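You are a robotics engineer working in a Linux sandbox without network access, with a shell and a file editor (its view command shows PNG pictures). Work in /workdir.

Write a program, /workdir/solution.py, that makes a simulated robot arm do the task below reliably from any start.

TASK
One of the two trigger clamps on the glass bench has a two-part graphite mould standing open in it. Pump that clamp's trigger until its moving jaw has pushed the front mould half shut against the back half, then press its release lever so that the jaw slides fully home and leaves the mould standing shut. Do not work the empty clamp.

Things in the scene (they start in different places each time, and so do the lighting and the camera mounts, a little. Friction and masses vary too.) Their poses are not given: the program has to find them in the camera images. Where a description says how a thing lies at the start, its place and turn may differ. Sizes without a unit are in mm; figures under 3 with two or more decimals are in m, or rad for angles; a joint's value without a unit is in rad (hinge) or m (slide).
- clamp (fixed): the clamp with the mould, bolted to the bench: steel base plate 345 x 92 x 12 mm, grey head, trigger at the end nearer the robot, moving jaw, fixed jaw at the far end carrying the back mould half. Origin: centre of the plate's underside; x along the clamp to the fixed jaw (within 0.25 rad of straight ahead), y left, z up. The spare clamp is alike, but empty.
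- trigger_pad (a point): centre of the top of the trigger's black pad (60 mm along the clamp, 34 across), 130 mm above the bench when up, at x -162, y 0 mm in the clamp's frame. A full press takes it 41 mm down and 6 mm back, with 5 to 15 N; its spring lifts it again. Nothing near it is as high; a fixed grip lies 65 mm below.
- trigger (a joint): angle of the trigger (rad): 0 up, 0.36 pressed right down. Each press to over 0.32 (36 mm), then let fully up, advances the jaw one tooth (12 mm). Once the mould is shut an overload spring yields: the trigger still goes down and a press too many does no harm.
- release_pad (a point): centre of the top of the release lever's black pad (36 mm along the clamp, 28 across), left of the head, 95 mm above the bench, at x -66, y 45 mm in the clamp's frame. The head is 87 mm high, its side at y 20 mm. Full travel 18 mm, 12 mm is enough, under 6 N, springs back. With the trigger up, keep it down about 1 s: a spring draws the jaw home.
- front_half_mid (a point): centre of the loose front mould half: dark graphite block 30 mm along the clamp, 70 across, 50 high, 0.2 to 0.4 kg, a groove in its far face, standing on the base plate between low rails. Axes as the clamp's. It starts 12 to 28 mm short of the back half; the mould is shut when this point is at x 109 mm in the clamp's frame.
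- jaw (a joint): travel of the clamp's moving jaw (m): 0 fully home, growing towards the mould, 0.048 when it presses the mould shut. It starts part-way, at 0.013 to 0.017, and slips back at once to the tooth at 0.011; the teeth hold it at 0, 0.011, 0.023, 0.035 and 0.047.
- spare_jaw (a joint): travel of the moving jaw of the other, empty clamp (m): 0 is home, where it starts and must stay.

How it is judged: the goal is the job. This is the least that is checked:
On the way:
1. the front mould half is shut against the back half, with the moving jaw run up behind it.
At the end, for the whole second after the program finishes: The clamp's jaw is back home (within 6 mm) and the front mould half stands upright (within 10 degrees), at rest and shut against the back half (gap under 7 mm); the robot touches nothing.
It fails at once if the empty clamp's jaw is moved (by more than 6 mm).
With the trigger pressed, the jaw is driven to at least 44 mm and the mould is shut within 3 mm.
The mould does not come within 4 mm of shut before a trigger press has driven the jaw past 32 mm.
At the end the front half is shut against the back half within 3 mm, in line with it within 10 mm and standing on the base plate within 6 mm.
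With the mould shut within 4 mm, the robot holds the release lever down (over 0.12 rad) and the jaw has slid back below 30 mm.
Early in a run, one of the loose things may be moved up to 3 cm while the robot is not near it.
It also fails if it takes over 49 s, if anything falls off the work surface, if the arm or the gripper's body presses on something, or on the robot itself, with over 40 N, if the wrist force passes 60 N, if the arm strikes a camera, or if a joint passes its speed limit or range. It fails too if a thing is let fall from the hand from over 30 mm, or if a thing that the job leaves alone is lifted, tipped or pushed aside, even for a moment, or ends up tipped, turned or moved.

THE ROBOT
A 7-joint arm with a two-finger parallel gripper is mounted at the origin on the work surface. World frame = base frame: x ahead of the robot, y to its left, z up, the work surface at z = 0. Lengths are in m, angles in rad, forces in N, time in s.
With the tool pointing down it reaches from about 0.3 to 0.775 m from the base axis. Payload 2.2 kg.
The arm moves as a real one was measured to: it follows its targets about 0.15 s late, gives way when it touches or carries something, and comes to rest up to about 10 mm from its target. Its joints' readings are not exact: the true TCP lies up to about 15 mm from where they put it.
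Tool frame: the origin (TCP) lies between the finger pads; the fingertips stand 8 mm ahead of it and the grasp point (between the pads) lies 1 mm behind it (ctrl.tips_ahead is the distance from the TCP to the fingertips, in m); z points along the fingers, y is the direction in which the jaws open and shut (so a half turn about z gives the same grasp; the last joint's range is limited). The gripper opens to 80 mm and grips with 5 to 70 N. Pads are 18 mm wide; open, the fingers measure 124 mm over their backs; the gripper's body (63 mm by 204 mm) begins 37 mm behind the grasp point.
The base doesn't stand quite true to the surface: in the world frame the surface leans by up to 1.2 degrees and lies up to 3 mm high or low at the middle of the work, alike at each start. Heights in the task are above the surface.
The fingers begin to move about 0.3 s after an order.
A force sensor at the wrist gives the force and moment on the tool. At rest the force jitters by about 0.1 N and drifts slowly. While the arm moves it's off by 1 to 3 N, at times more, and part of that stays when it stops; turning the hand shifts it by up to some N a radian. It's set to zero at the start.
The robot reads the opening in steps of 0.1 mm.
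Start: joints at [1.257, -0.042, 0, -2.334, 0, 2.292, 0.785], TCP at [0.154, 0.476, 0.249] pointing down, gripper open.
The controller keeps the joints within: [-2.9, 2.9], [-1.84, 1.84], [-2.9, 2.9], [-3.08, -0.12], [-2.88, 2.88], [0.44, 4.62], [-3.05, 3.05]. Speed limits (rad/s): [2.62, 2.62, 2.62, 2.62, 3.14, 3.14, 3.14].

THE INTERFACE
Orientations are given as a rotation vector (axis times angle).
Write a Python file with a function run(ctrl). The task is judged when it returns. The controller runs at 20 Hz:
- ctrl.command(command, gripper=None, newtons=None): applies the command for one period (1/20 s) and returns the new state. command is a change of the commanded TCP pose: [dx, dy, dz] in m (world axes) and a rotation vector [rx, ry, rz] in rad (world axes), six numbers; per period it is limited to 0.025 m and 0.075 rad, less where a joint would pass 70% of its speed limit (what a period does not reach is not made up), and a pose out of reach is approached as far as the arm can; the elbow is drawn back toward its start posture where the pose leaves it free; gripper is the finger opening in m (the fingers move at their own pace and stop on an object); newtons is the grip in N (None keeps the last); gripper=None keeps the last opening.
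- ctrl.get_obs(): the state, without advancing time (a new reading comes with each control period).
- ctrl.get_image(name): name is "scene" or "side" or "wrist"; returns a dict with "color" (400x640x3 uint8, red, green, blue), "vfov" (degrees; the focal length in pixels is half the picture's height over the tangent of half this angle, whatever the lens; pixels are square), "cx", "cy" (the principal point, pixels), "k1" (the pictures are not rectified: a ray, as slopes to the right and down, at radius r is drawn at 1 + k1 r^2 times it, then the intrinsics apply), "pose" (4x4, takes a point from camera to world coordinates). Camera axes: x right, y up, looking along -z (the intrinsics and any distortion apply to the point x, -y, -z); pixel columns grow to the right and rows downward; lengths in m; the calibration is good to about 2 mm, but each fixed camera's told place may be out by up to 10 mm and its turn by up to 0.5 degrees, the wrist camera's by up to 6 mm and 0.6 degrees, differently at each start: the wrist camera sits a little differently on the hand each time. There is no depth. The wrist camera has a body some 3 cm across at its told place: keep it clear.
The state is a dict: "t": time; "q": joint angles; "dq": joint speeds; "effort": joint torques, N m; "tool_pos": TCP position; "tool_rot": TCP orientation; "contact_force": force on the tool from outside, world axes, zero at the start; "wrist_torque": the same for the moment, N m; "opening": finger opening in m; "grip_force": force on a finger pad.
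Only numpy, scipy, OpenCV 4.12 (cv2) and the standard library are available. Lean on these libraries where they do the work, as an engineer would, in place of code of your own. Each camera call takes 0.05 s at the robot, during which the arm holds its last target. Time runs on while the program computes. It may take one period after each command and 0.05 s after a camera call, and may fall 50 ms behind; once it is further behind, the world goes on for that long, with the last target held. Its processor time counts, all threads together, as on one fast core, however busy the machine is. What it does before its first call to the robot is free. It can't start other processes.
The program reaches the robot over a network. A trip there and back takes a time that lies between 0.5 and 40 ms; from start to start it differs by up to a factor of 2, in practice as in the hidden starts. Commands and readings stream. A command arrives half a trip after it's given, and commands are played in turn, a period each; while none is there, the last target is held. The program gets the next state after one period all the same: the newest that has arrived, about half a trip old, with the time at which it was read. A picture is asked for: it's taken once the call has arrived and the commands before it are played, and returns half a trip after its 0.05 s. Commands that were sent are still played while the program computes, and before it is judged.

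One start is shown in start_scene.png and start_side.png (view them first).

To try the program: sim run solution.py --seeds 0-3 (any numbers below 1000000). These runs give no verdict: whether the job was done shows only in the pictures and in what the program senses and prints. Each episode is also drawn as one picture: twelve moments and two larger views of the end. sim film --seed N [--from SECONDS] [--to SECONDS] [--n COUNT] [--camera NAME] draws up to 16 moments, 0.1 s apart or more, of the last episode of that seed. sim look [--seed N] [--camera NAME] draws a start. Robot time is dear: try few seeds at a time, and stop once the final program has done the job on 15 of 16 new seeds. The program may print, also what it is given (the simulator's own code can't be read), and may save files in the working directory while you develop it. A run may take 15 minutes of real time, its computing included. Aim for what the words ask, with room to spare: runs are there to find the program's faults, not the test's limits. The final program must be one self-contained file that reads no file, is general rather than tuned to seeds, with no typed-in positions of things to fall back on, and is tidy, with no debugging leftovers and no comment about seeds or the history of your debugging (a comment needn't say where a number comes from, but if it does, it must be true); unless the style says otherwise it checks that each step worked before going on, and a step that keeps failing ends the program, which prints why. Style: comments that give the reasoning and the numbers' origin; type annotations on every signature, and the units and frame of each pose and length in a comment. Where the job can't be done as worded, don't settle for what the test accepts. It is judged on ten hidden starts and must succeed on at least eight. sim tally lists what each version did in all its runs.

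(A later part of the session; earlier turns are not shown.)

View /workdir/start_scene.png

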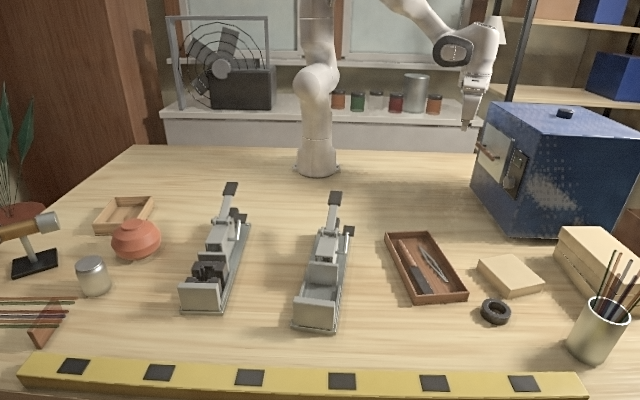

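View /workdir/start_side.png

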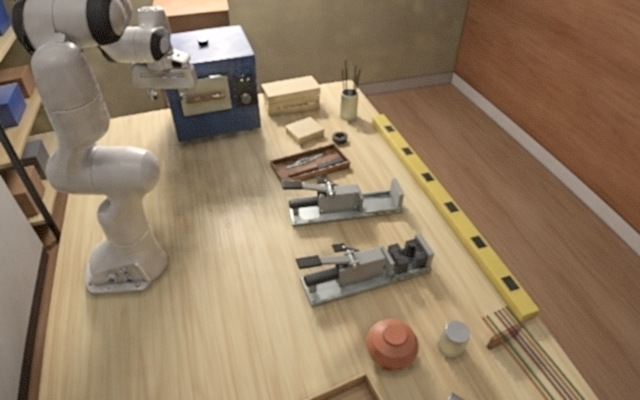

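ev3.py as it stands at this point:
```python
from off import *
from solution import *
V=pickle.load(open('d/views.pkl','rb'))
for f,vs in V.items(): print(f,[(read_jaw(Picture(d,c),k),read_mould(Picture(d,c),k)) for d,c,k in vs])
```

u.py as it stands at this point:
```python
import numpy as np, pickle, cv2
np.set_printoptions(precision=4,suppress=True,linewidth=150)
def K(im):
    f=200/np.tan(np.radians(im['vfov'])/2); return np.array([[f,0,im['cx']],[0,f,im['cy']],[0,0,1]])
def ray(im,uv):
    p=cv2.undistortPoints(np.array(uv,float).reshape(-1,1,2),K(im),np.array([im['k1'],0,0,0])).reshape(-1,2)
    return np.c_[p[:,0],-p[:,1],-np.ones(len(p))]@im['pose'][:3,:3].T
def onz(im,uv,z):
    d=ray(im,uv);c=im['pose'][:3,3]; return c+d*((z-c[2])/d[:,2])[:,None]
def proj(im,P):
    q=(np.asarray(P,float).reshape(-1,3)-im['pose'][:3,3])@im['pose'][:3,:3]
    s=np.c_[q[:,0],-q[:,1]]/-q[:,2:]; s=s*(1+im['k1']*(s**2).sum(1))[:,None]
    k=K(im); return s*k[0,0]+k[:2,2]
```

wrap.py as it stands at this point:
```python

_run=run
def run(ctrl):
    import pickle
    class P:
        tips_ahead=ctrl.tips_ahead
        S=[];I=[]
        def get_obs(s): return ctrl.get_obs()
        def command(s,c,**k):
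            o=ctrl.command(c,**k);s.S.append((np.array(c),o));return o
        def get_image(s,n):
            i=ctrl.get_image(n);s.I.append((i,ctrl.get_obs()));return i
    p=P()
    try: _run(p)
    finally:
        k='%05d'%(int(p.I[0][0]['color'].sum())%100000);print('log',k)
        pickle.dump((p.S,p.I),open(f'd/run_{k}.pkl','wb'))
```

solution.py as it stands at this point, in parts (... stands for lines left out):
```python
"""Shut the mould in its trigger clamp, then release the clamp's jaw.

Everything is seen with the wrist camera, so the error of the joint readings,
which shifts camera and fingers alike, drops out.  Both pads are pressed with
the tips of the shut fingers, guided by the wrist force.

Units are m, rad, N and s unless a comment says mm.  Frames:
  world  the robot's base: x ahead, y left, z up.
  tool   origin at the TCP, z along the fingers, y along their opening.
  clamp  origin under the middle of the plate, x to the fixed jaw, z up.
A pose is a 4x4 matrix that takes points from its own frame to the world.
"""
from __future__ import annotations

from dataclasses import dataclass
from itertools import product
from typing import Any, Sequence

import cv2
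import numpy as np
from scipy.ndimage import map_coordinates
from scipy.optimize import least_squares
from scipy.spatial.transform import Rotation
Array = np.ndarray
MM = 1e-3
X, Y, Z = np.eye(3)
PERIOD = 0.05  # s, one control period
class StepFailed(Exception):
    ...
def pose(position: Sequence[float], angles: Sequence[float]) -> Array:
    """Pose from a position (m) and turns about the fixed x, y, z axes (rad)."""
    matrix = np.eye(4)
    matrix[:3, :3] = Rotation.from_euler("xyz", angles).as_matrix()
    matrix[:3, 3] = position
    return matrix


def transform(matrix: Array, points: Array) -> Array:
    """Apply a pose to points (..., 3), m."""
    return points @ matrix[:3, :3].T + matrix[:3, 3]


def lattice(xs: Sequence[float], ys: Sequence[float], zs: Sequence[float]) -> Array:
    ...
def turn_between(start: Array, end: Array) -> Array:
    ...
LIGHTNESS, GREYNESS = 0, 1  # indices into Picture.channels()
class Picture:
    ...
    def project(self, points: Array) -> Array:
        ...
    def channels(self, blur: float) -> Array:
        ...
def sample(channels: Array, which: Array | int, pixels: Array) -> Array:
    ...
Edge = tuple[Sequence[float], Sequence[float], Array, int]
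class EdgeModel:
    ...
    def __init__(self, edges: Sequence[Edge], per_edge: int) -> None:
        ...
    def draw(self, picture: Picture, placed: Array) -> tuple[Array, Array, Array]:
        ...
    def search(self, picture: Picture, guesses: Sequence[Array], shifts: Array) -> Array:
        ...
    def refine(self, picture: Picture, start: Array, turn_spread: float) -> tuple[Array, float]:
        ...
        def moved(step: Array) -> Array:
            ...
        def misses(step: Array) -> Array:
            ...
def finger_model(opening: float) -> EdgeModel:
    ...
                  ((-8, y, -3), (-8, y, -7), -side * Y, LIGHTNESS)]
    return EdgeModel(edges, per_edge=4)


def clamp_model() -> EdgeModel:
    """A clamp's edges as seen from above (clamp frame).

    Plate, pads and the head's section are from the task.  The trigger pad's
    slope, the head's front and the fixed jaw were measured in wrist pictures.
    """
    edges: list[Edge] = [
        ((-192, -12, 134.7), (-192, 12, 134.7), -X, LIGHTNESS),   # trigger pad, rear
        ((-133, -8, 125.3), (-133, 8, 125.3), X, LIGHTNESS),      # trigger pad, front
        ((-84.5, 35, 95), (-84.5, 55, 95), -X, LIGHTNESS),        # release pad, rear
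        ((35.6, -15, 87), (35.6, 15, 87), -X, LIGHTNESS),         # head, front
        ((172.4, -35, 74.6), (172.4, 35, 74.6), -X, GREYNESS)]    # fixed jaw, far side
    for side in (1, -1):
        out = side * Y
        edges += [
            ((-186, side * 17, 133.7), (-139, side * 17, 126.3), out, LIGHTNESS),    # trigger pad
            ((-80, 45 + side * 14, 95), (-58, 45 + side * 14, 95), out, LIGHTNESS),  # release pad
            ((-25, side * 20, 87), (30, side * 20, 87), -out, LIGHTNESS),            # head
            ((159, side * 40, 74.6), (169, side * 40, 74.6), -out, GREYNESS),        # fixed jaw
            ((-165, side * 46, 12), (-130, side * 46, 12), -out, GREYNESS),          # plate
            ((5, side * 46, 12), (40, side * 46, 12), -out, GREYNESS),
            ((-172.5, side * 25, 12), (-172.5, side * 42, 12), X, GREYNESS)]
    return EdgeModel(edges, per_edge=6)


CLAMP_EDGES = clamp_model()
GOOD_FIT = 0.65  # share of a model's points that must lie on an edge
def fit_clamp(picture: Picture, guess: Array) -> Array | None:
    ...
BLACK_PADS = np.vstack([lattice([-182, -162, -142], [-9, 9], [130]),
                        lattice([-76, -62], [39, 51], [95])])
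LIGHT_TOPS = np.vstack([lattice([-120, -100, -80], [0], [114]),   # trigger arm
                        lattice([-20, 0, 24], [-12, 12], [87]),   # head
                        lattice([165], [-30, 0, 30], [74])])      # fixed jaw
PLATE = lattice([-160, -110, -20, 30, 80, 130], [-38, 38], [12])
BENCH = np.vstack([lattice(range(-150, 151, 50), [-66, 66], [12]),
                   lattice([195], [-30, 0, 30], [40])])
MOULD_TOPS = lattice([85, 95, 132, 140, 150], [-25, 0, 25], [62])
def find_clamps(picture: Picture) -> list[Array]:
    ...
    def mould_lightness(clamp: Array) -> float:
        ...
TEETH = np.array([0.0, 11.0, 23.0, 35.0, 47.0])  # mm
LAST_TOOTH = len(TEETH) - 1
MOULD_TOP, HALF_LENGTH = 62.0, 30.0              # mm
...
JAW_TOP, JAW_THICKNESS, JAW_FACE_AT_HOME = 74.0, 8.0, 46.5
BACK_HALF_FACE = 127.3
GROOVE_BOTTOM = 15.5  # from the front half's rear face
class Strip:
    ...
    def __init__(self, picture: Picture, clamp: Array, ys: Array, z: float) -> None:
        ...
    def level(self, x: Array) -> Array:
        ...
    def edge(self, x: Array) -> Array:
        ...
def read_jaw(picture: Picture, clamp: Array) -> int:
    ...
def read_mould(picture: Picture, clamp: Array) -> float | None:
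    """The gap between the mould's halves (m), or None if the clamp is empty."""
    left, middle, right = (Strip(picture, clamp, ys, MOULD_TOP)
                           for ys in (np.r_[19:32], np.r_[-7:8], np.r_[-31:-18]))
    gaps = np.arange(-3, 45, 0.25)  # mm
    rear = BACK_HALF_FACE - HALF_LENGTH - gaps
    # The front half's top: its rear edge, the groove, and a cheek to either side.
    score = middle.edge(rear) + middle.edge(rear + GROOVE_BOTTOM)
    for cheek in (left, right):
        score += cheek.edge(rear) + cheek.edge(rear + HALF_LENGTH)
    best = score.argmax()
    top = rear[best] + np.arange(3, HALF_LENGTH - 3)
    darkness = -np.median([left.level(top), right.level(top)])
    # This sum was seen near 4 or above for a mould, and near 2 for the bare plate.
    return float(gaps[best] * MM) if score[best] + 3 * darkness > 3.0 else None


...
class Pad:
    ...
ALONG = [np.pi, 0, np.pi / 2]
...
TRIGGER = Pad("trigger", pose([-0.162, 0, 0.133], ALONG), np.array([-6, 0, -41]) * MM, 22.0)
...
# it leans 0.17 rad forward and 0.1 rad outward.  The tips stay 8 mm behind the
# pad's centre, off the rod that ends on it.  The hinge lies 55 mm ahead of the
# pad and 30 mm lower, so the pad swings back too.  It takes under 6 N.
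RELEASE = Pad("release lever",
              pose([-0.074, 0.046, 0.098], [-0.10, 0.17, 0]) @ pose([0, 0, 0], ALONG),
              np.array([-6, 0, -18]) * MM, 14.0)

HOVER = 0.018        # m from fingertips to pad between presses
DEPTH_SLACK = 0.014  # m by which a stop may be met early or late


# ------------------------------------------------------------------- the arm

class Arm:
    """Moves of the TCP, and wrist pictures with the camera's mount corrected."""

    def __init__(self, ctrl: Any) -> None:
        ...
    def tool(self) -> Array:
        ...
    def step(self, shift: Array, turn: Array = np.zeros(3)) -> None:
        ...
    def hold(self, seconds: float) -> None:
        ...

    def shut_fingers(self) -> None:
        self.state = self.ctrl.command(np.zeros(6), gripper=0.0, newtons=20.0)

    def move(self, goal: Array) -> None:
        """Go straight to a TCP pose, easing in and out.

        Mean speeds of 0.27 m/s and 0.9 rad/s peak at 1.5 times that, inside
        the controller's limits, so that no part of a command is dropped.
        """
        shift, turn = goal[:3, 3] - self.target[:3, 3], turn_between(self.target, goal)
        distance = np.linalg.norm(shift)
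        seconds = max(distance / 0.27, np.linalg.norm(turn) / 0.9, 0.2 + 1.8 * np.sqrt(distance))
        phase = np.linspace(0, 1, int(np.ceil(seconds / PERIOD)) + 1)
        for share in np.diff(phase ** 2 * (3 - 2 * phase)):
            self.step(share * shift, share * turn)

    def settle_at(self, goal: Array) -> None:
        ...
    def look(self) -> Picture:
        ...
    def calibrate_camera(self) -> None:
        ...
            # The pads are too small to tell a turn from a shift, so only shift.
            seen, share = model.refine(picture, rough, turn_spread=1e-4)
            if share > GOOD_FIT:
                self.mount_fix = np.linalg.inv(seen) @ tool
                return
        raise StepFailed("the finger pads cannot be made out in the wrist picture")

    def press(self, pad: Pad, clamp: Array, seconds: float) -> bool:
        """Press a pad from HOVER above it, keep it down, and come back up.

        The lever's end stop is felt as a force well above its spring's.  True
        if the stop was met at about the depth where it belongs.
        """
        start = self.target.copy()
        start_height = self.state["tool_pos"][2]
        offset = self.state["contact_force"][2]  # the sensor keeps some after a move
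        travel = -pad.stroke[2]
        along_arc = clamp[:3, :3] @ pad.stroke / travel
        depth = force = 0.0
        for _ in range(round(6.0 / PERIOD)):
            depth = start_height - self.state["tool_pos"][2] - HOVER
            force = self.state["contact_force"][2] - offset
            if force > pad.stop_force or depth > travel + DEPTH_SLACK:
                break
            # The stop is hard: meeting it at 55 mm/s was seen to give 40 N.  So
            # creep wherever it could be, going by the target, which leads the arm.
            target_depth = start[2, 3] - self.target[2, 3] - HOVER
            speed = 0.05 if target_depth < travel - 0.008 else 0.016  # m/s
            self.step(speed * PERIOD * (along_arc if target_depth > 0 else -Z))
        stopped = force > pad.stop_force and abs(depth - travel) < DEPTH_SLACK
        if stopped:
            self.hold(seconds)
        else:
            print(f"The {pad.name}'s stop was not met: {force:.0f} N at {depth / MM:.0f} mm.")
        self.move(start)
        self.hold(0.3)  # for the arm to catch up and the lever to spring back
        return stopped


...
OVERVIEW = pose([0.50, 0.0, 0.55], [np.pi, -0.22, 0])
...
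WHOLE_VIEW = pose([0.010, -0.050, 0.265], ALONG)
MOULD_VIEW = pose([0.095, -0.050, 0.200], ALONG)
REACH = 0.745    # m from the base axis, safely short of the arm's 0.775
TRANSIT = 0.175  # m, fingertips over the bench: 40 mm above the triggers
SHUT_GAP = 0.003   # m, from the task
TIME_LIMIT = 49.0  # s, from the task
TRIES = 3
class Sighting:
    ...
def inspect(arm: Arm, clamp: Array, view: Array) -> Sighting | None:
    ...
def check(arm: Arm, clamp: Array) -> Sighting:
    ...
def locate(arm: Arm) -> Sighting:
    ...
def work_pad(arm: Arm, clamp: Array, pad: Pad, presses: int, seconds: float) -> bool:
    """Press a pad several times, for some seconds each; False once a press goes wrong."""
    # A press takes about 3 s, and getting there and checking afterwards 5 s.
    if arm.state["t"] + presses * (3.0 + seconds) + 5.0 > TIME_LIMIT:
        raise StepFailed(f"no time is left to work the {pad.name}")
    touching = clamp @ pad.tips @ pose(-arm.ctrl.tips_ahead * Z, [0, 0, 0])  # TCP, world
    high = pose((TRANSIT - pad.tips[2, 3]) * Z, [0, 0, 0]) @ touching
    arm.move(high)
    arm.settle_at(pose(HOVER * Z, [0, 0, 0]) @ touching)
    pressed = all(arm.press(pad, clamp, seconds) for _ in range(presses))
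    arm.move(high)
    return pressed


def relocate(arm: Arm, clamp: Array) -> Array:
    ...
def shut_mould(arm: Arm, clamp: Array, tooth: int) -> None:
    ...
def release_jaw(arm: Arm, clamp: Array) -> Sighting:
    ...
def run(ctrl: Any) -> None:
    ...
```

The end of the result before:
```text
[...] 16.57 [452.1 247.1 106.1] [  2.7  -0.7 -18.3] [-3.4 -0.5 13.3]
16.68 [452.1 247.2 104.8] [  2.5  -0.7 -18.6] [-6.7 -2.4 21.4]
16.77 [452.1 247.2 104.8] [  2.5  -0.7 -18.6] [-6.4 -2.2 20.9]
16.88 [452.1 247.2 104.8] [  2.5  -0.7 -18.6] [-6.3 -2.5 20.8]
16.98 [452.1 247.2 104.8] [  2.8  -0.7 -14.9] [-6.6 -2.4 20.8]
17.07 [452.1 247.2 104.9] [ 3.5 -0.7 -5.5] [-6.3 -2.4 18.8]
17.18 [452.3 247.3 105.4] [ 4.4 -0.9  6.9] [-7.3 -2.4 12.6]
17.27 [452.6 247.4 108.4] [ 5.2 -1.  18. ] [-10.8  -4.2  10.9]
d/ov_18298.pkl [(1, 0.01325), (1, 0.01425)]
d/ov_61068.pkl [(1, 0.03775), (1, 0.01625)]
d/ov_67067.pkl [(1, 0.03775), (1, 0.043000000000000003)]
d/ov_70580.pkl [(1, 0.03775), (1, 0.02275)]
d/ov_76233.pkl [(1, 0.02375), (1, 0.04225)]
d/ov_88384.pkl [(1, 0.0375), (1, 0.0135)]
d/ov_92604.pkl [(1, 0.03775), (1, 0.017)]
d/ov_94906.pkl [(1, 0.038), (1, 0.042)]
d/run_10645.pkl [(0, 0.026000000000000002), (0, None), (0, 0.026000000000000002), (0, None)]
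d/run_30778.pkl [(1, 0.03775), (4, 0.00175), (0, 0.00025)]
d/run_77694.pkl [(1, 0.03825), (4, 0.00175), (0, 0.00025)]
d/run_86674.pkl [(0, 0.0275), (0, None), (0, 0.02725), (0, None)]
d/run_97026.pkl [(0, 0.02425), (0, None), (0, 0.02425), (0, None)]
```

```bash
cd /workdir; sed -i 's/gaps = np.arange(-3, 45, 0.25)  # mm/gaps = np.arange(-3, 33, 0.25)  # mm; the task gives 28 at most/' solution.py; python3 ev3.py | tr '\n' ' '
cat >> wrap.py <<'E'
_press=Arm.press
def press(self,pad,clamp,seconds):
    z0=self.state['tool_pos'].copy();n=len(self.ctrl.S);r=_press(self,pad,clamp,seconds)
    P=np.array([o['tool_pos'] for c,o in self.ctrl.S[n:]]);F=np.array([o['contact_force'] for c,o in self.ctrl.S[n:]]);i=P[:,2].argmin()
    print('  ',pad.name,'depth %.1f'%((z0[2]-P[i,2]-HOVER)*1e3),'bottom in clamp',(transform(np.linalg.inv(clamp),P[i])*1e3).round(1),'Fmax %.0f'%np.linalg.norm(F,axis=1).max(),'clamp',clamp[:3,3].round(3));return r
Arm.press=press
E
cat solution.py wrap.py > dev.py; sim run dev.py --seeds 20-22,4
```

```text
d/ov_18298.pkl [(1, 0.01325), (1, 0.01425)] d/ov_61068.pkl [(1, 0.0165), (1, 0.01625)] d/ov_67067.pkl [(1, 0.0175), (1, 0.017750000000000002)] d/ov_70580.pkl [(1, 0.0225), (1, 0.02275)] d/ov_76233.pkl [(1, 0.02375), (1, 0.025)] d/ov_88384.pkl [(1, 0.012750000000000001), (1, 0.0135)] d/ov_92604.pkl [(1, 0.01675), (1, 0.017)] d/ov_94906.pkl [(1, 0.02675), (1, 0.0265)] d/run_10645.pkl [(0, 0.026000000000000002), (0, None), (0, 0.026000000000000002), (0, None)] d/run_30778.pkl [(1, 0.022), (4, 0.00175), (0, 0.00025)] d/run_77694.pkl [(1, 0.01325), (4, 0.00175), (0, 0.00025)] d/run_86674.pkl [(0, 0.0275), (0, None), (0, 0.02725), (0, None)] d/run_97026.pkl [(0, 0.02425), (0, None), (0, 0.02425), (0, None)] seed 20: ran (33.95 s, 0.68 s of it while the program computed)
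  peaks (forces smoothed over 0.04 s; joint_speed as a share of its limit): {'wrist_N': 27.64, 'joint_speed': 0.41}
  printed:
    5.7 s: jaw at 0 mm, mould gap 27.5 mm.
       trigger depth 34.8 bottom in clamp [-166.     1.1  107.2] Fmax 28 clamp [ 0.565  0.269 -0.   ]
       trigger depth 30.4 bottom in clamp [-165.3    1.8  107.4] Fmax 27 clamp [ 0.565  0.269 -0.   ]
       trigger depth 30.3 bottom in clamp [-165.     1.4  107.4] Fmax 27 clamp [ 0.565  0.269 -0.   ]
       trigger depth 30.2 bottom in clamp [-164.9    1.2  107.4] Fmax 27 clamp [ 0.565  0.269 -0.   ]
    23.9 s: jaw at 47 mm, mould gap 1.8 mm.
       release lever depth 12.1 bottom in clamp [-79.5  46.   94.6] Fmax 17 clamp [ 0.565  0.269 -0.   ]
    32.4 s: jaw at 0 mm, mould gap 1.2 mm.
    Done: the mould is shut and the jaw is home.
    log 86674
seed 21: ran (33.1 s, 0.74 s of it while the program computed)
  peaks (forces smoothed over 0.04 s; joint_speed as a share of its limit): {'wrist_N': 27.51, 'joint_speed': 0.44}
  printed:
    5.4 s: jaw at 0 mm, mould gap 26.0 mm.
       trigger depth 33.9 bottom in clamp [-1.656e+02 -1.000e-01  1.084e+02] Fmax 27 clamp [0.591 0.09  0.001]
       trigger depth 29.2 bottom in clamp [-165.     0.6  108.5] Fmax 28 clamp [0.591 0.09  0.001]
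       trigger depth 29.2 bottom in clamp [-164.9    0.4  108.5] Fmax 28 clamp [0.591 0.09  0.001]
       trigger depth 29.0 bottom in clamp [-164.6    0.2  108.7] Fmax 24 clamp [0.591 0.09  0.001]
    23.0 s: jaw at 47 mm, mould gap 1.8 mm.
       release lever depth 11.9 bottom in clamp [-80.3  46.4  94.8] Fmax 18 clamp [0.591 0.09  0.001]
    31.6 s: jaw at 0 mm, mould gap 1.2 mm.
    Done: the mould is shut and the jaw is home.
    log 10645
seed 22: ran (34.06 s, 0.75 s of it while the program computed)
  peaks (forces smoothed over 0.04 s; joint_speed as a share of its limit): {'wrist_N': 28.28, 'joint_speed': 0.5}
  printed:
    5.7 s: jaw at 0 mm, mould gap 24.2 mm.
       trigger depth 37.0 bottom in clamp [-165.9    0.2  105.3] Fmax 27 clamp [ 0.614 -0.011  0.002]
       trigger depth 32.6 bottom in clamp [-165.8    0.5  105.3] Fmax 27 clamp [ 0.614 -0.011  0.002]
       trigger depth 32.6 bottom in clamp [-165.7    0.5  105.3] Fmax 28 clamp [ 0.614 -0.011  0.002]
       trigger depth 32.6 bottom in clamp [-165.8    0.6  105.3] Fmax 28 clamp [ 0.614 -0.011  0.002]
    24.0 s: jaw at 47 mm, mould gap 1.2 mm.
       release lever depth 13.7 bottom in clamp [-80.8  46.9  92.9] Fmax 18 clamp [ 0.614 -0.011  0.002]
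    32.5 s: jaw at 0 mm, mould gap 0.0 mm.
    Done: the mould is shut and the jaw is home.
    log 97026
seed 4: ran (31.04 s, 0.87 s of it while the program computed)
  peaks (forces smoothed over 0.04 s; joint_speed as a share of its limit): {'wrist_N': 26.43, 'joint_speed': 0.4}
  printed:
    5.5 s: jaw at 11 mm, mould gap 16.8 mm.
       trigger depth 34.7 bottom in clamp [-166.9    1.2  107.6] Fmax 27 clamp [0.612 0.312 0.001]
       trigger depth 30.4 bottom in clamp [-165.7    2.5  107.8] Fmax 26 clamp [0.612 0.312 0.001]
       trigger depth 30.4 bottom in clamp [-165.3    2.   107.8] Fmax 26 clamp [0.612 0.312 0.001]
    20.8 s: jaw at 47 mm, mould gap 2.0 mm.
       release lever depth 12.2 bottom in clamp [-79.9  45.9  94.4] Fmax 17 clamp [0.612 0.312 0.001]
    29.5 s: jaw at 0 mm, mould gap 1.0 mm.
    Done: the mould is shut and the jaw is home.
    log 51478
seed 4 drawn, picture: /workdir/pics/film_29_4.png
seed 20 drawn, picture: /workdir/pics/film_29_20.png
seed 21 drawn, picture: /workdir/pics/film_29_21.png
seed 22 drawn, picture: /workdir/pics/film_29_22.png
4 run
```

```bash
cd /workdir; python3 - <<'E'
s=open('solution.py').read()
def rep(a,b):
    global s
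    assert a in s,a
    s=s.replace(a,b)
rep('''    def press(self, pad: Pad, clamp: Array, seconds: float) -> bool:
        """Press a pad from HOVER above it, keep it down, and come back up.

        The lever's end stop is felt as a force well above its spring's.  True
        if the stop was met at about the depth where it belongs.
        """''','''    def touching(self, pad: Pad, clamp: Array) -> Array:
        """The TCP's pose (world frame) when the fingertips first touch a pad."""
        return raised(clamp @ pad.tips @ pose(-self.ctrl.tips_ahead * Z, [0, 0, 0]), FELT_EARLY)

    def press(self, pad: Pad, clamp: Array, seconds: float) -> bool:
        """Press a pad from HOVER above it, keep it down, and come back up.

        The lever's end stop is felt as a force well above its spring's.  True
        if the stop was met at about the depth where it belongs.
        """''')
rep('''        start_height = self.state["tool_pos"][2]
''','''        touch_height = self.touching(pad, clamp)[2, 3]
''')
rep('''start_height - self.state["tool_pos"][2] - HOVER''','''touch_height - self.state["tool_pos"][2]''')
rep('''HOVER = 0.018        # m from fingertips to pad between presses
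DEPTH_SLACK = 0.014  # m by which a stop may be met early or late
''','''FELT_EARLY = 0.005   # m: in trials the pads were felt 4 to 9 mm higher than seen
HOVER = 0.018        # m over a pad between presses, so that the lever comes fully up
DEPTH_SLACK = 0.014  # m by which a stop may be met early or late: about the TCP's error
''')
rep('''    touching = clamp @ pad.tips @ pose(-arm.ctrl.tips_ahead * Z, [0, 0, 0])  # TCP, world
    high = pose((TRANSIT - pad.tips[2, 3]) * Z, [0, 0, 0]) @ touching
''','''    touching = arm.touching(pad, clamp)
    high = raised(touching, TRANSIT - pad.tips[2, 3])
''')
rep("arm.settle_at(pose(HOVER * Z, [0, 0, 0]) @ touching)","arm.settle_at(raised(touching, HOVER))")
rep('''def transform(''','''def raised(matrix: Array, height: float) -> Array:
    """A world pose moved straight up by a height (m)."""
    return pose(height * Z, [0, 0, 0]) @ matrix


def transform(''')
rep("speed = 0.05 if target_depth < travel - 0.008 else 0.016","speed = 0.05 if target_depth < travel - 0.005 else 0.016")
rep('''    Plate, pads and the head's section are from the task.  The trigger pad's
    slope, the head's front and the fixed jaw were measured in wrist pictures.''','''    Plate, pads and the head's section are from the task.  The pads' ends and
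    slope, the head's front and the fixed jaw were measured in wrist pictures.''')
rep('''Everything is seen with the wrist camera, so the error of the joint readings,
which shifts camera and fingers alike, drops out.  Both pads are pressed with
the tips of the shut fingers, guided by the wrist force.''','''Everything is seen with the wrist camera, so most of the error of the joint
readings drops out: it shifts camera and fingers alike.  Both pads are pressed
with the tips of the shut fingers, guided by the wrist force.''')
rep('''        """Go straight to a TCP pose, easing in and out.''','''        """Go straight to a TCP pose (world frame), easing in and out.''')
rep('''        Mean speeds of 0.27 m/s and 0.9 rad/s peak at 1.5 times that, inside
        the controller's limits, so that no part of a command is dropped.''','''        Mean speeds of 0.27 m/s and 0.9 rad/s peak at 1.5 times that, inside
        the controller's limits, so that no part of a command is dropped.  The
        third term keeps the acceleration of short moves under 2 m/s^2.''')
open('solution.py','w').write(s)
w=open('wrap.py').read().replace("(z0[2]-P[i,2]-HOVER)","(self.touching(pad,clamp)[2,3]-P[i,2])")
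open('wrap.py','w').write(w)
E
cat > clr.py <<'E'
from solution import *
from scipy.spatial import cKDTree
def box(x,y,z): return lattice(*[np.linspace(a,b,max(2,int((b-a)/3))) for a,b in (x,y,z)])
obs=dict(pad=np.vstack([lattice([x],np.linspace(-17,17,12),[130-(x+162)*.16]) for x in range(-192,-131,2)]),arm=np.vstack([lattice([x],[-11,0,11],[103-(x+53)*.3]) for x in range(-132,-50,2)]),pin=box((-55,-42),(-27,27),(93,106)),cheek=box((-62,-35),(-20,20),(87,110)),head=box((-80,36),(-20,20),(60,87)))
body=box((-31.5,31.5),(-102,102),(-56,-46));fing=np.vstack([box((-10,10),(-14,14),(-18,0)),box((-12,12),(-24,24),(-30,-20)),box((-13,13),(-33,33),(-46,-30))])
T=pose(RELEASE.stroke,[0,0,0])@RELEASE.tips
for n,P in (('body',body),('fingers',fing)): print(n,{k:round(cKDTree(transform(T,P)).query(v)[0].min()*1e3) for k,v in obs.items()})
print('camera',transform(T,np.array([.067,-.003,-.093])), 'body ymax',transform(T,body)[:,1].max())
E
python3 clr.py; cat solution.py wrap.py > dev.py; sim run dev.py --seeds 30-33 | grep -v drawn
```

```text
body {'pad': 13, 'arm': 14, 'pin': 16, 'cheek': 12, 'head': 24}
fingers {'pad': 32, 'arm': 25, 'pin': 9, 'cheek': 16, 'head': 16}
camera [-0.06843303  0.12194979  0.1651166 ] body ymax 0.0829333025384802
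seed 30: ran (31.99 s, 0.79 s of it while the program computed)
  peaks (forces smoothed over 0.04 s; joint_speed as a share of its limit): {'wrist_N': 28.07, 'joint_speed': 0.49}
  printed:
    5.6 s: jaw at 11 mm, mould gap 22.5 mm.
       trigger depth 43.5 bottom in clamp [-166.2   -0.   102.6] Fmax 28 clamp [ 0.587 -0.017  0.002]
       trigger depth 43.5 bottom in clamp [-166.3   -0.   102.6] Fmax 28 clamp [ 0.587 -0.017  0.002]
       trigger depth 43.3 bottom in clamp [-166.3   -0.   102.7] Fmax 24 clamp [ 0.587 -0.017  0.002]
    21.4 s: jaw at 47 mm, mould gap 2.0 mm.
       release lever depth 19.8 bottom in clamp [-81.2  46.8  91.2] Fmax 17 clamp [ 0.587 -0.017  0.002]
    30.5 s: jaw at 0 mm, mould gap 0.0 mm.
    Done: the mould is shut and the jaw is home.
    log 35328
seed 31: ran (30.87 s, 0.65 s of it while the program computed)
  peaks (forces smoothed over 0.04 s; joint_speed as a share of its limit): {'wrist_N': 28.62, 'joint_speed': 0.53}
  printed:
    5.5 s: jaw at 11 mm, mould gap 26.5 mm.
       trigger depth 39.0 bottom in clamp [-166.5    0.   107.1] Fmax 29 clamp [ 0.607 -0.08   0.002]
       trigger depth 39.1 bottom in clamp [-166.9    0.3  107. ] Fmax 28 clamp [ 0.607 -0.08   0.002]
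       trigger depth 39.1 bottom in clamp [-166.9    0.4  107. ] Fmax 28 clamp [ 0.607 -0.08   0.002]
    20.7 s: jaw at 47 mm, mould gap 1.5 mm.
       release lever depth 16.5 bottom in clamp [-81.5  46.9  94.6] Fmax 17 clamp [ 0.607 -0.08   0.002]
    29.4 s: jaw at 0 mm, mould gap 1.2 mm.
    Done: the mould is shut and the jaw is home.
    log 46897
seed 32: ran (34.43 s, 0.76 s of it while the program computed)
  peaks (forces smoothed over 0.04 s; joint_speed as a share of its limit): {'wrist_N': 27.59, 'joint_speed': 0.38}
  printed:
    5.5 s: jaw at 0 mm, mould gap 23.0 mm.
       trigger depth 39.1 bottom in clamp [-166.     0.9  107. ] Fmax 28 clamp [0.549 0.227 0.   ]
       trigger depth 38.9 bottom in clamp [-165.4    0.6  107.2] Fmax 26 clamp [0.549 0.227 0.   ]
       trigger depth 38.9 bottom in clamp [-165.2    0.4  107.2] Fmax 28 clamp [0.549 0.227 0.   ]
       trigger depth 38.7 bottom in clamp [-165.1    0.4  107.3] Fmax 24 clamp [0.549 0.227 0.   ]
    24.1 s: jaw at 47 mm, mould gap 2.2 mm.
       release lever depth 17.1 bottom in clamp [-80.3  45.9  93.9] Fmax 17 clamp [0.549 0.227 0.   ]
    32.9 s: jaw at 0 mm, mould gap 1.5 mm.
    Done: the mould is shut and the jaw is home.
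    log 74463
seed 33: ran (34.24 s, 0.73 s of it while the program computed)
  peaks (forces smoothed over 0.04 s; joint_speed as a share of its limit): {'wrist_N': 27.92, 'joint_speed': 0.45}
  printed:
    5.5 s: jaw at 0 mm, mould gap 24.0 mm.
       trigger depth 39.5 bottom in clamp [-166.1    0.3  106.6] Fmax 28 clamp [0.577 0.079 0.001]
       trigger depth 39.5 bottom in clamp [-166.1    0.3  106.6] Fmax 28 clamp [0.577 0.079 0.001]
       trigger depth 39.5 bottom in clamp [-1.660e+02  1.000e-01  1.066e+02] Fmax 28 clamp [0.577 0.079 0.001]
       trigger depth 39.3 bottom in clamp [-165.8    0.   106.8] Fmax 25 clamp [0.577 0.079 0.001]
    24.0 s: jaw at 47 mm, mould gap 1.2 mm.
       release lever depth 17.4 bottom in clamp [-81.1  46.5  93.6] Fmax 17 clamp [0.577 0.079 0.001]
    32.7 s: jaw at 0 mm, mould gap 1.0 mm.
    Done: the mould is shut and the jaw is home.
    log 21302
4 run
```

```bash
cd /workdir; python3 -c "
from u import *
O=[]
for k in (35328,46897,74463,21302):
  S,I=pickle.load(open(f'd/run_{k}.pkl','rb'))
  O.append(cv2.resize(I[-1][0]['color'][30:200,200:470,::-1],None,fx=3,fy=3,interpolation=cv2.INTER_CUBIC))
cv2.imwrite('m.png',np.vstack([np.hstack(O[:2]),np.hstack(O[2:])]))"; sed -n '/^# -* the pads/,$p' solution.py; awk 'length>100' solution.py
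```

View /workdir/m.png

```text
# ------------------------------------------------------------------ the pads

@dataclass
class Pad:
    """A lever's pad and how to press it."""
    name: str
    tips: Array        # pose of the fingertips' middle at first touch, clamp frame
    stroke: Array      # m, clamp frame: how far the pad moves in a full press
    stop_force: float  # N: above the lever's need plus friction and sensor error


# Tool angles (rad, clamp frame): fingers down, the hand's 204 mm body along the
# clamp.  Across it, the body would reach over a spare that stands close by.
ALONG = [np.pi, 0, np.pi / 2]

# The shut fingertips are 27 mm long here, so they first meet the sloping pad
# 3 mm above its centre's height.  The trigger takes up to 15 N.
TRIGGER = Pad("trigger", pose([-0.162, 0, 0.133], ALONG), np.array([-6, 0, -41]) * MM, 22.0)

# Upright, the hand's body would come down on the edge of the trigger pad, so
# it leans 0.17 rad forward and 0.1 rad outward.  The tips stay 8 mm behind the
# pad's centre, off the rod that ends on it.  The hinge lies 55 mm ahead of the
# pad and 30 mm lower, so the pad swings back too.  It takes under 6 N.
RELEASE = Pad("release lever",
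              pose([-0.074, 0.046, 0.098], [-0.10, 0.17, 0]) @ pose([0, 0, 0], ALONG),
              np.array([-6, 0, -18]) * MM, 14.0)

FELT_EARLY = 0.005   # m: in trials the pads were felt 4 to 9 mm higher than seen
HOVER = 0.018        # m over a pad between presses, so that the lever comes fully up
DEPTH_SLACK = 0.014  # m by which a stop may be met early or late: about the TCP's error


# ------------------------------------------------------------------- the arm

class Arm:
    """Moves of the TCP, and wrist pictures with the camera's mount corrected."""

    def __init__(self, ctrl: Any) -> None:
        self.ctrl = ctrl
        self.state = ctrl.get_obs()
        self.target = self.tool()       # the commanded TCP pose
        self.mount_fix = np.eye(4)      # takes the told camera to the true one, tool frame

    def tool(self) -> Array:
        """The TCP's pose as the joints report it."""
        matrix = pose(self.state["tool_pos"], [0, 0, 0])
        matrix[:3, :3] = Rotation.from_rotvec(self.state["tool_rot"]).as_matrix()
        return matrix

    def step(self, shift: Array, turn: Array = np.zeros(3)) -> None:
        """Move the target for one period (m and rad, world axes)."""
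        self.target[:3, 3] += shift
        self.target[:3, :3] = Rotation.from_rotvec(turn).as_matrix() @ self.target[:3, :3]
        self.state = self.ctrl.command(np.r_[shift, turn])

    def hold(self, seconds: float) -> None:
        for _ in range(round(seconds / PERIOD)):
            self.step(np.zeros(3))

    def shut_fingers(self) -> None:
        self.state = self.ctrl.command(np.zeros(6), gripper=0.0, newtons=20.0)

    def move(self, goal: Array) -> None:
        """Go straight to a TCP pose (world frame), easing in and out.

        Mean speeds of 0.27 m/s and 0.9 rad/s peak at 1.5 times that, inside
        the controller's limits, so that no part of a command is dropped.  The
        third term keeps the acceleration of short moves under 2 m/s^2.
        """
        shift, turn = goal[:3, 3] - self.target[:3, 3], turn_between(self.target, goal)
        distance = np.linalg.norm(shift)
        seconds = max(distance / 0.27, np.linalg.norm(turn) / 0.9, 0.2 + 1.8 * np.sqrt(distance))
        phase = np.linspace(0, 1, int(np.ceil(seconds / PERIOD)) + 1)
        for share in np.diff(phase ** 2 * (3 - 2 * phase)):
            self.step(share * shift, share * turn)

    def settle_at(self, goal: Array) -> None:
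        """Go to a TCP pose and work off the distance at which the arm rests from it."""
        self.move(goal)
        self.hold(0.2)
        for _ in range(24):
            error = goal[:3, 3] - self.state["tool_pos"]
            if np.linalg.norm(error) < 1.5 * MM:
                return
            self.step(0.15 * error)  # a low gain, since the arm lags three periods
        if np.linalg.norm(error) > 5 * MM:
            raise StepFailed(f"the arm stays {np.linalg.norm(error) / MM:.0f} mm from its goal")

    def look(self) -> Picture:
        """A wrist picture, once the arm has come to rest."""
        self.hold(0.35)
        data = self.ctrl.get_image("wrist")
        self.state = self.ctrl.get_obs()
        tool = self.tool()
        return Picture(data, tool @ self.mount_fix @ np.linalg.inv(tool) @ data["pose"])

    def calibrate_camera(self) -> None:
        """Find the camera's true place (up to 6 mm off) from the open finger pads."""
        model = finger_model(self.state["opening"])
        span = np.arange(-9, 9.1, 1.5)
        for _ in range(2):
            picture, tool = self.look(), self.tool()
            rough = model.search(picture, [tool], lattice(span, span, span))
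            # The pads are too small to tell a turn from a shift, so only shift.
            seen, share = model.refine(picture, rough, turn_spread=1e-4)
            if share > GOOD_FIT:
                self.mount_fix = np.linalg.inv(seen) @ tool
                return
        raise StepFailed("the finger pads cannot be made out in the wrist picture")

    def touching(self, pad: Pad, clamp: Array) -> Array:
        """The TCP's pose (world frame) when the fingertips first touch a pad."""
        return raised(clamp @ pad.tips @ pose(-self.ctrl.tips_ahead * Z, [0, 0, 0]), FELT_EARLY)

    def press(self, pad: Pad, clamp: Array, seconds: float) -> bool:
        """Press a pad from HOVER above it, keep it down, and come back up.

        The lever's end stop is felt as a force well above its spring's.  True
        if the stop was met at about the depth where it belongs.
        """
        start = self.target.copy()
        touch_height = self.touching(pad, clamp)[2, 3]
        offset = self.state["contact_force"][2]  # the sensor keeps some after a move
        travel = -pad.stroke[2]
        along_arc = clamp[:3, :3] @ pad.stroke / travel
        depth = force = 0.0
        for _ in range(round(6.0 / PERIOD)):
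            depth = touch_height - self.state["tool_pos"][2]
            force = self.state["contact_force"][2] - offset
            if force > pad.stop_force or depth > travel + DEPTH_SLACK:
                break
            # The stop is hard: meeting it at 55 mm/s was seen to give 40 N.  So
            # creep wherever it could be, going by the target, which leads the arm.
            target_depth = start[2, 3] - self.target[2, 3] - HOVER
            speed = 0.05 if target_depth < travel - 0.005 else 0.016  # m/s
            self.step(speed * PERIOD * (along_arc if target_depth > 0 else -Z))
        stopped = force > pad.stop_force and abs(depth - travel) < DEPTH_SLACK
        if stopped:
            self.hold(seconds)
        else:
            print(f"The {pad.name}'s stop was not met: {force:.0f} N at {depth / MM:.0f} mm.")
        self.move(start)
        self.hold(0.3)  # for the arm to catch up and the lever to spring back
        return stopped


# ------------------------------------------------------------------- the job

# TCP pose, world frame.  From here the camera takes in the whole bench ahead.
OVERVIEW = pose([0.50, 0.0, 0.55], [np.pi, -0.22, 0])
# TCP poses, clamp frame.  The camera, 67 mm left of the TCP, is over the clamp.
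WHOLE_VIEW = pose([0.010, -0.050, 0.265], ALONG)
MOULD_VIEW = pose([0.095, -0.050, 0.200], ALONG)
REACH = 0.745    # m from the base axis, safely short of the arm's 0.775
TRANSIT = 0.175  # m, fingertips over the bench: 40 mm above the triggers

SHUT_GAP = 0.003   # m, from the task
TIME_LIMIT = 49.0  # s, from the task
TRIES = 3


@dataclass
class Sighting:
    """What one close picture tells."""
    clamp: Array       # pose, world frame
    tooth: int         # of the jaw, 0 being home
    gap: float | None  # m between the mould's halves; None without a mould


def inspect(arm: Arm, clamp: Array, view: Array) -> Sighting | None:
    """Look at a clamp from a view (clamp frame); None if no clamp is seen there."""
    goal = clamp @ view
    while np.linalg.norm(goal[:2, 3]) > REACH:
        goal[:3, 3] -= 0.005 * clamp[:3, 0]  # back along the clamp
    arm.move(goal)
    picture = arm.look()
    fitted = fit_clamp(picture, clamp)
    if fitted is None:
        return None
    seen = Sighting(fitted, read_jaw(picture, fitted), read_mould(picture, fitted))
    mould = "no mould" if seen.gap is None else f"mould gap {seen.gap / MM:.1f} mm"
    print(f"{arm.state['t']:.1f} s: jaw at {TEETH[seen.tooth]:.0f} mm, {mould}.")
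    return seen


def check(arm: Arm, clamp: Array) -> Sighting:
    """Read the jaw and the mould, from the other view if the first fails."""
    seen = inspect(arm, clamp, MOULD_VIEW) or inspect(arm, clamp, WHOLE_VIEW)
    if seen is None:
        raise StepFailed("the clamp can no longer be made out")
    return seen


def locate(arm: Arm) -> Sighting:
    """Pick the clamp with the mould from afar, and confirm it from close by.

    The jaw cannot tell the two apart: it may start home in both.
    """
    for _ in range(2):
        arm.move(OVERVIEW)
        for guess in find_clamps(arm.look()):
            seen = inspect(arm, guess, WHOLE_VIEW)
            if seen is not None and seen.gap is not None:
                return seen
    raise StepFailed("no clamp with a mould was found")


def work_pad(arm: Arm, clamp: Array, pad: Pad, presses: int, seconds: float) -> bool:
    """Press a pad several times, for some seconds each; False once a press goes wrong."""
    # A press takes about 3 s, and getting there and checking afterwards 5 s.
    if arm.state["t"] + presses * (3.0 + seconds) + 5.0 > TIME_LIMIT:
        raise StepFailed(f"no time is left to work the {pad.name}")
    touching = arm.touching(pad, clamp)
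    high = raised(touching, TRANSIT - pad.tips[2, 3])
    arm.move(high)
    arm.settle_at(raised(touching, HOVER))
    pressed = all(arm.press(pad, clamp, seconds) for _ in range(presses))
    arm.move(high)
    return pressed


def relocate(arm: Arm, clamp: Array) -> Array:
    """The clamp's pose measured afresh, after a press that went wrong."""
    seen = inspect(arm, clamp, WHOLE_VIEW)
    return clamp if seen is None else seen.clamp


def shut_mould(arm: Arm, clamp: Array, tooth: int) -> None:
    """Pump the jaw from its present tooth to the last, which leaves the mould no gap."""
    for _ in range(TRIES):
        if not work_pad(arm, clamp, TRIGGER, max(1, LAST_TOOTH - tooth), seconds=0.2):
            clamp = relocate(arm, clamp)
        tooth = check(arm, clamp).tooth
        if tooth == LAST_TOOTH:
            return
    raise StepFailed(f"the trigger does not drive the jaw past {TEETH[tooth]:.0f} mm")


def release_jaw(arm: Arm, clamp: Array) -> Sighting:
    """Hold the release lever down until the jaw is home."""
    for attempt in range(TRIES):
        # The task asks for about 1 s; a jaw that stopped short gets longer.
        pressed = work_pad(arm, clamp, RELEASE, presses=1, seconds=1.5 + attempt)
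        seen = check(arm, clamp)
        if seen.tooth == 0:
            return seen
        if not pressed:
            clamp = relocate(arm, clamp)
    raise StepFailed(f"the jaw stays {TEETH[seen.tooth]:.0f} mm from home")


def run(ctrl: Any) -> None:
    """Do the job.  Every step leaves the hand clear of the clamps, even a failed one."""
    arm = Arm(ctrl)
    try:
        arm.calibrate_camera()
        arm.shut_fingers()
        start = locate(arm)
        shut_mould(arm, start.clamp, start.tooth)
        end = release_jaw(arm, start.clamp)
        if end.gap is None or end.gap > SHUT_GAP:
            raise StepFailed("the jaw is home, but the mould is not seen standing shut")
        print("Done: the mould is shut and the jaw is home.")
    except StepFailed as reason:
        print(f"Stopped: {reason}.")
```

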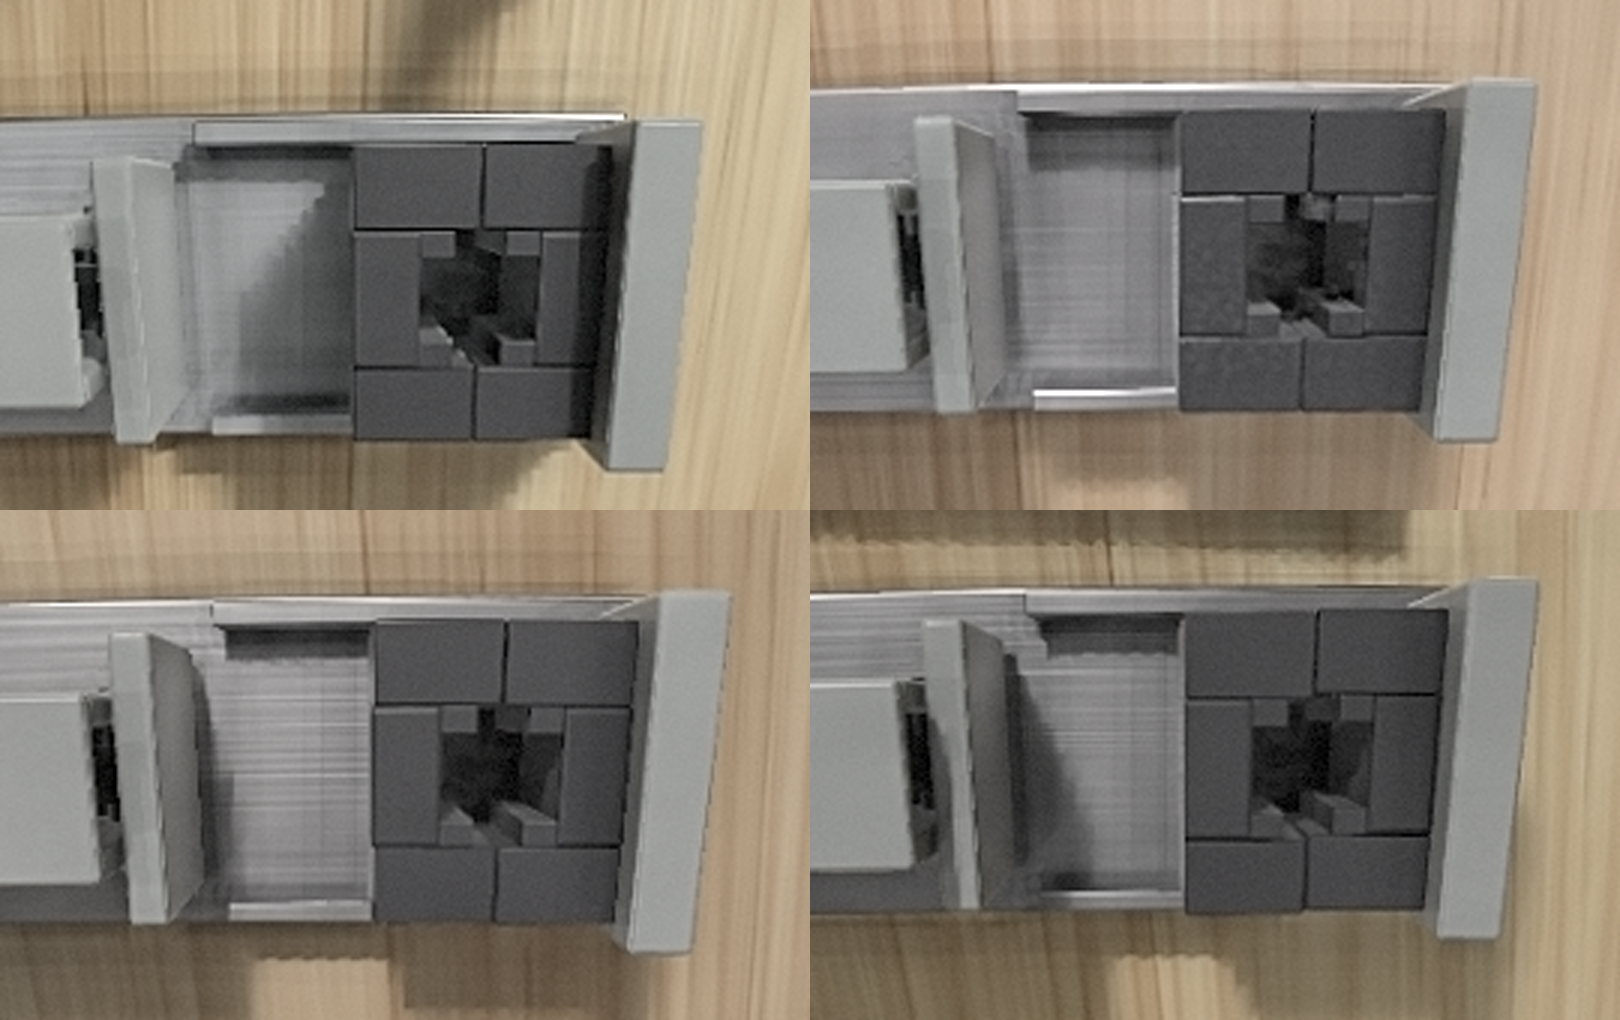

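```bash
cd /workdir; python3 - <<'E'
s=open('solution.py').read()
s=s.replace('''to the world.
"""''','''to the world,
unless a comment names another parent frame.  "clamp" and "guess" in a signature
are such poses of a clamp in the world.
"""''',1)
s=s.replace("# the commanded TCP pose\n","# the commanded TCP pose, world frame\n").replace('''pose as the joints report it''','''pose (world frame) as the joints report it''').replace('''"""Go to a TCP pose and work off the distance at which the arm rests from it."""''','''"""Go to a TCP pose (world frame) and work off the arm's resting error."""''')
s=s.replace("# A press takes about 3 s, and getting there and checking afterwards 5 s.","# A press takes about 3 s besides its hold; getting there and checking, 5 s.")
open('solution.py','w').write(s)
E
sim run solution.py --seeds 1000-1007
```

```text
seed 1000: ran (30.8 s, 0.64 s of it while the program computed)
  peaks (forces smoothed over 0.04 s; joint_speed as a share of its limit): {'wrist_N': 27.96, 'joint_speed': 0.43}
  printed:
    5.5 s: jaw at 11 mm, mould gap 13.8 mm.
    20.5 s: jaw at 47 mm, mould gap 1.5 mm.
    29.3 s: jaw at 0 mm, mould gap 0.2 mm.
    Done: the mould is shut and the jaw is home.
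seed 1001: ran (33.39 s, 0.72 s of it while the program computed)
  peaks (forces smoothed over 0.04 s; joint_speed as a share of its limit): {'wrist_N': 28.04, 'joint_speed': 0.66}
  printed:
    5.8 s: jaw at 11 mm, mould gap 24.5 mm.
    22.6 s: jaw at 47 mm, mould gap 1.8 mm.
    31.9 s: jaw at 0 mm, mould gap 1.2 mm.
    Done: the mould is shut and the jaw is home.
seed 1002: ran (31.18 s, 0.72 s of it while the program computed)
  peaks (forces smoothed over 0.04 s; joint_speed as a share of its limit): {'wrist_N': 27.62, 'joint_speed': 0.56}
  printed:
    5.6 s: jaw at 11 mm, mould gap 13.0 mm.
    20.9 s: jaw at 47 mm, mould gap 1.5 mm.
    29.8 s: jaw at 0 mm, mould gap 0.0 mm.
    Done: the mould is shut and the jaw is home.
seed 1003: ran (31.77 s, 0.72 s of it while the program computed)
  peaks (forces smoothed over 0.04 s; joint_speed as a share of its limit): {'wrist_N': 27.23, 'joint_speed': 0.41}
  printed:
    5.8 s: jaw at 11 mm, mould gap -0.2 mm.
    21.3 s: jaw at 47 mm, mould gap 1.5 mm.
    30.3 s: jaw at 0 mm, mould gap 1.2 mm.
    Done: the mould is shut and the jaw is home.
seed 1004: ran (31.38 s, 0.68 s of it while the program computed)
  peaks (forces smoothed over 0.04 s; joint_speed as a share of its limit): {'wrist_N': 27.64, 'joint_speed': 0.48}
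  printed:
    5.6 s: jaw at 11 mm, mould gap 23.5 mm.
    21.2 s: jaw at 47 mm, mould gap 1.8 mm.
    30.0 s: jaw at 0 mm, mould gap -0.2 mm.
    Done: the mould is shut and the jaw is home.
seed 1005: ran (35.9 s, 0.73 s of it while the program computed)
  peaks (forces smoothed over 0.04 s; joint_speed as a share of its limit): {'wrist_N': 28.05, 'joint_speed': 0.55}
  printed:
    5.6 s: jaw at 0 mm, mould gap 20.8 mm.
    25.5 s: jaw at 47 mm, mould gap 1.2 mm.
    34.3 s: jaw at 0 mm, mould gap 1.0 mm.
    Done: the mould is shut and the jaw is home.
seed 1006: ran (31.7 s, 0.83 s of it while the program computed)
  peaks (forces smoothed over 0.04 s; joint_speed as a share of its limit): {'wrist_N': 26.93, 'joint_speed': 0.34}
  printed:
    5.6 s: jaw at 11 mm, mould gap 21.8 mm.
    21.3 s: jaw at 47 mm, mould gap 2.0 mm.
    30.2 s: jaw at 0 mm, mould gap 0.8 mm.
    Done: the mould is shut and the jaw is home.
seed 1007: ran (31.34 s, 0.68 s of it while the program computed)
  peaks (forces smoothed over 0.04 s; joint_speed as a share of its limit): {'wrist_N': 27.2, 'joint_speed': 0.33}
  printed:
    5.5 s: jaw at 11 mm, mould gap 14.0 mm.
    21.0 s: jaw at 47 mm, mould gap 1.8 mm.
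    29.9 s: jaw at 0 mm, mould gap 0.0 mm.
    Done: the mould is shut and the jaw is home.
seed 1000 drawn, picture: /workdir/pics/film_41_1000.png
seed 1001 drawn, picture: /workdir/pics/film_41_1001.png
seed 1002 drawn, picture: /workdir/pics/film_41_1002.png
seed 1003 drawn, picture: /workdir/pics/film_41_1003.png
seed 1004 drawn, picture: /workdir/pics/film_41_1004.png
seed 1005 drawn, picture: /workdir/pics/film_41_1005.png
seed 1006 drawn, picture: /workdir/pics/film_41_1006.png
seed 1007 drawn, picture: /workdir/pics/film_41_1007.png
8 run
```

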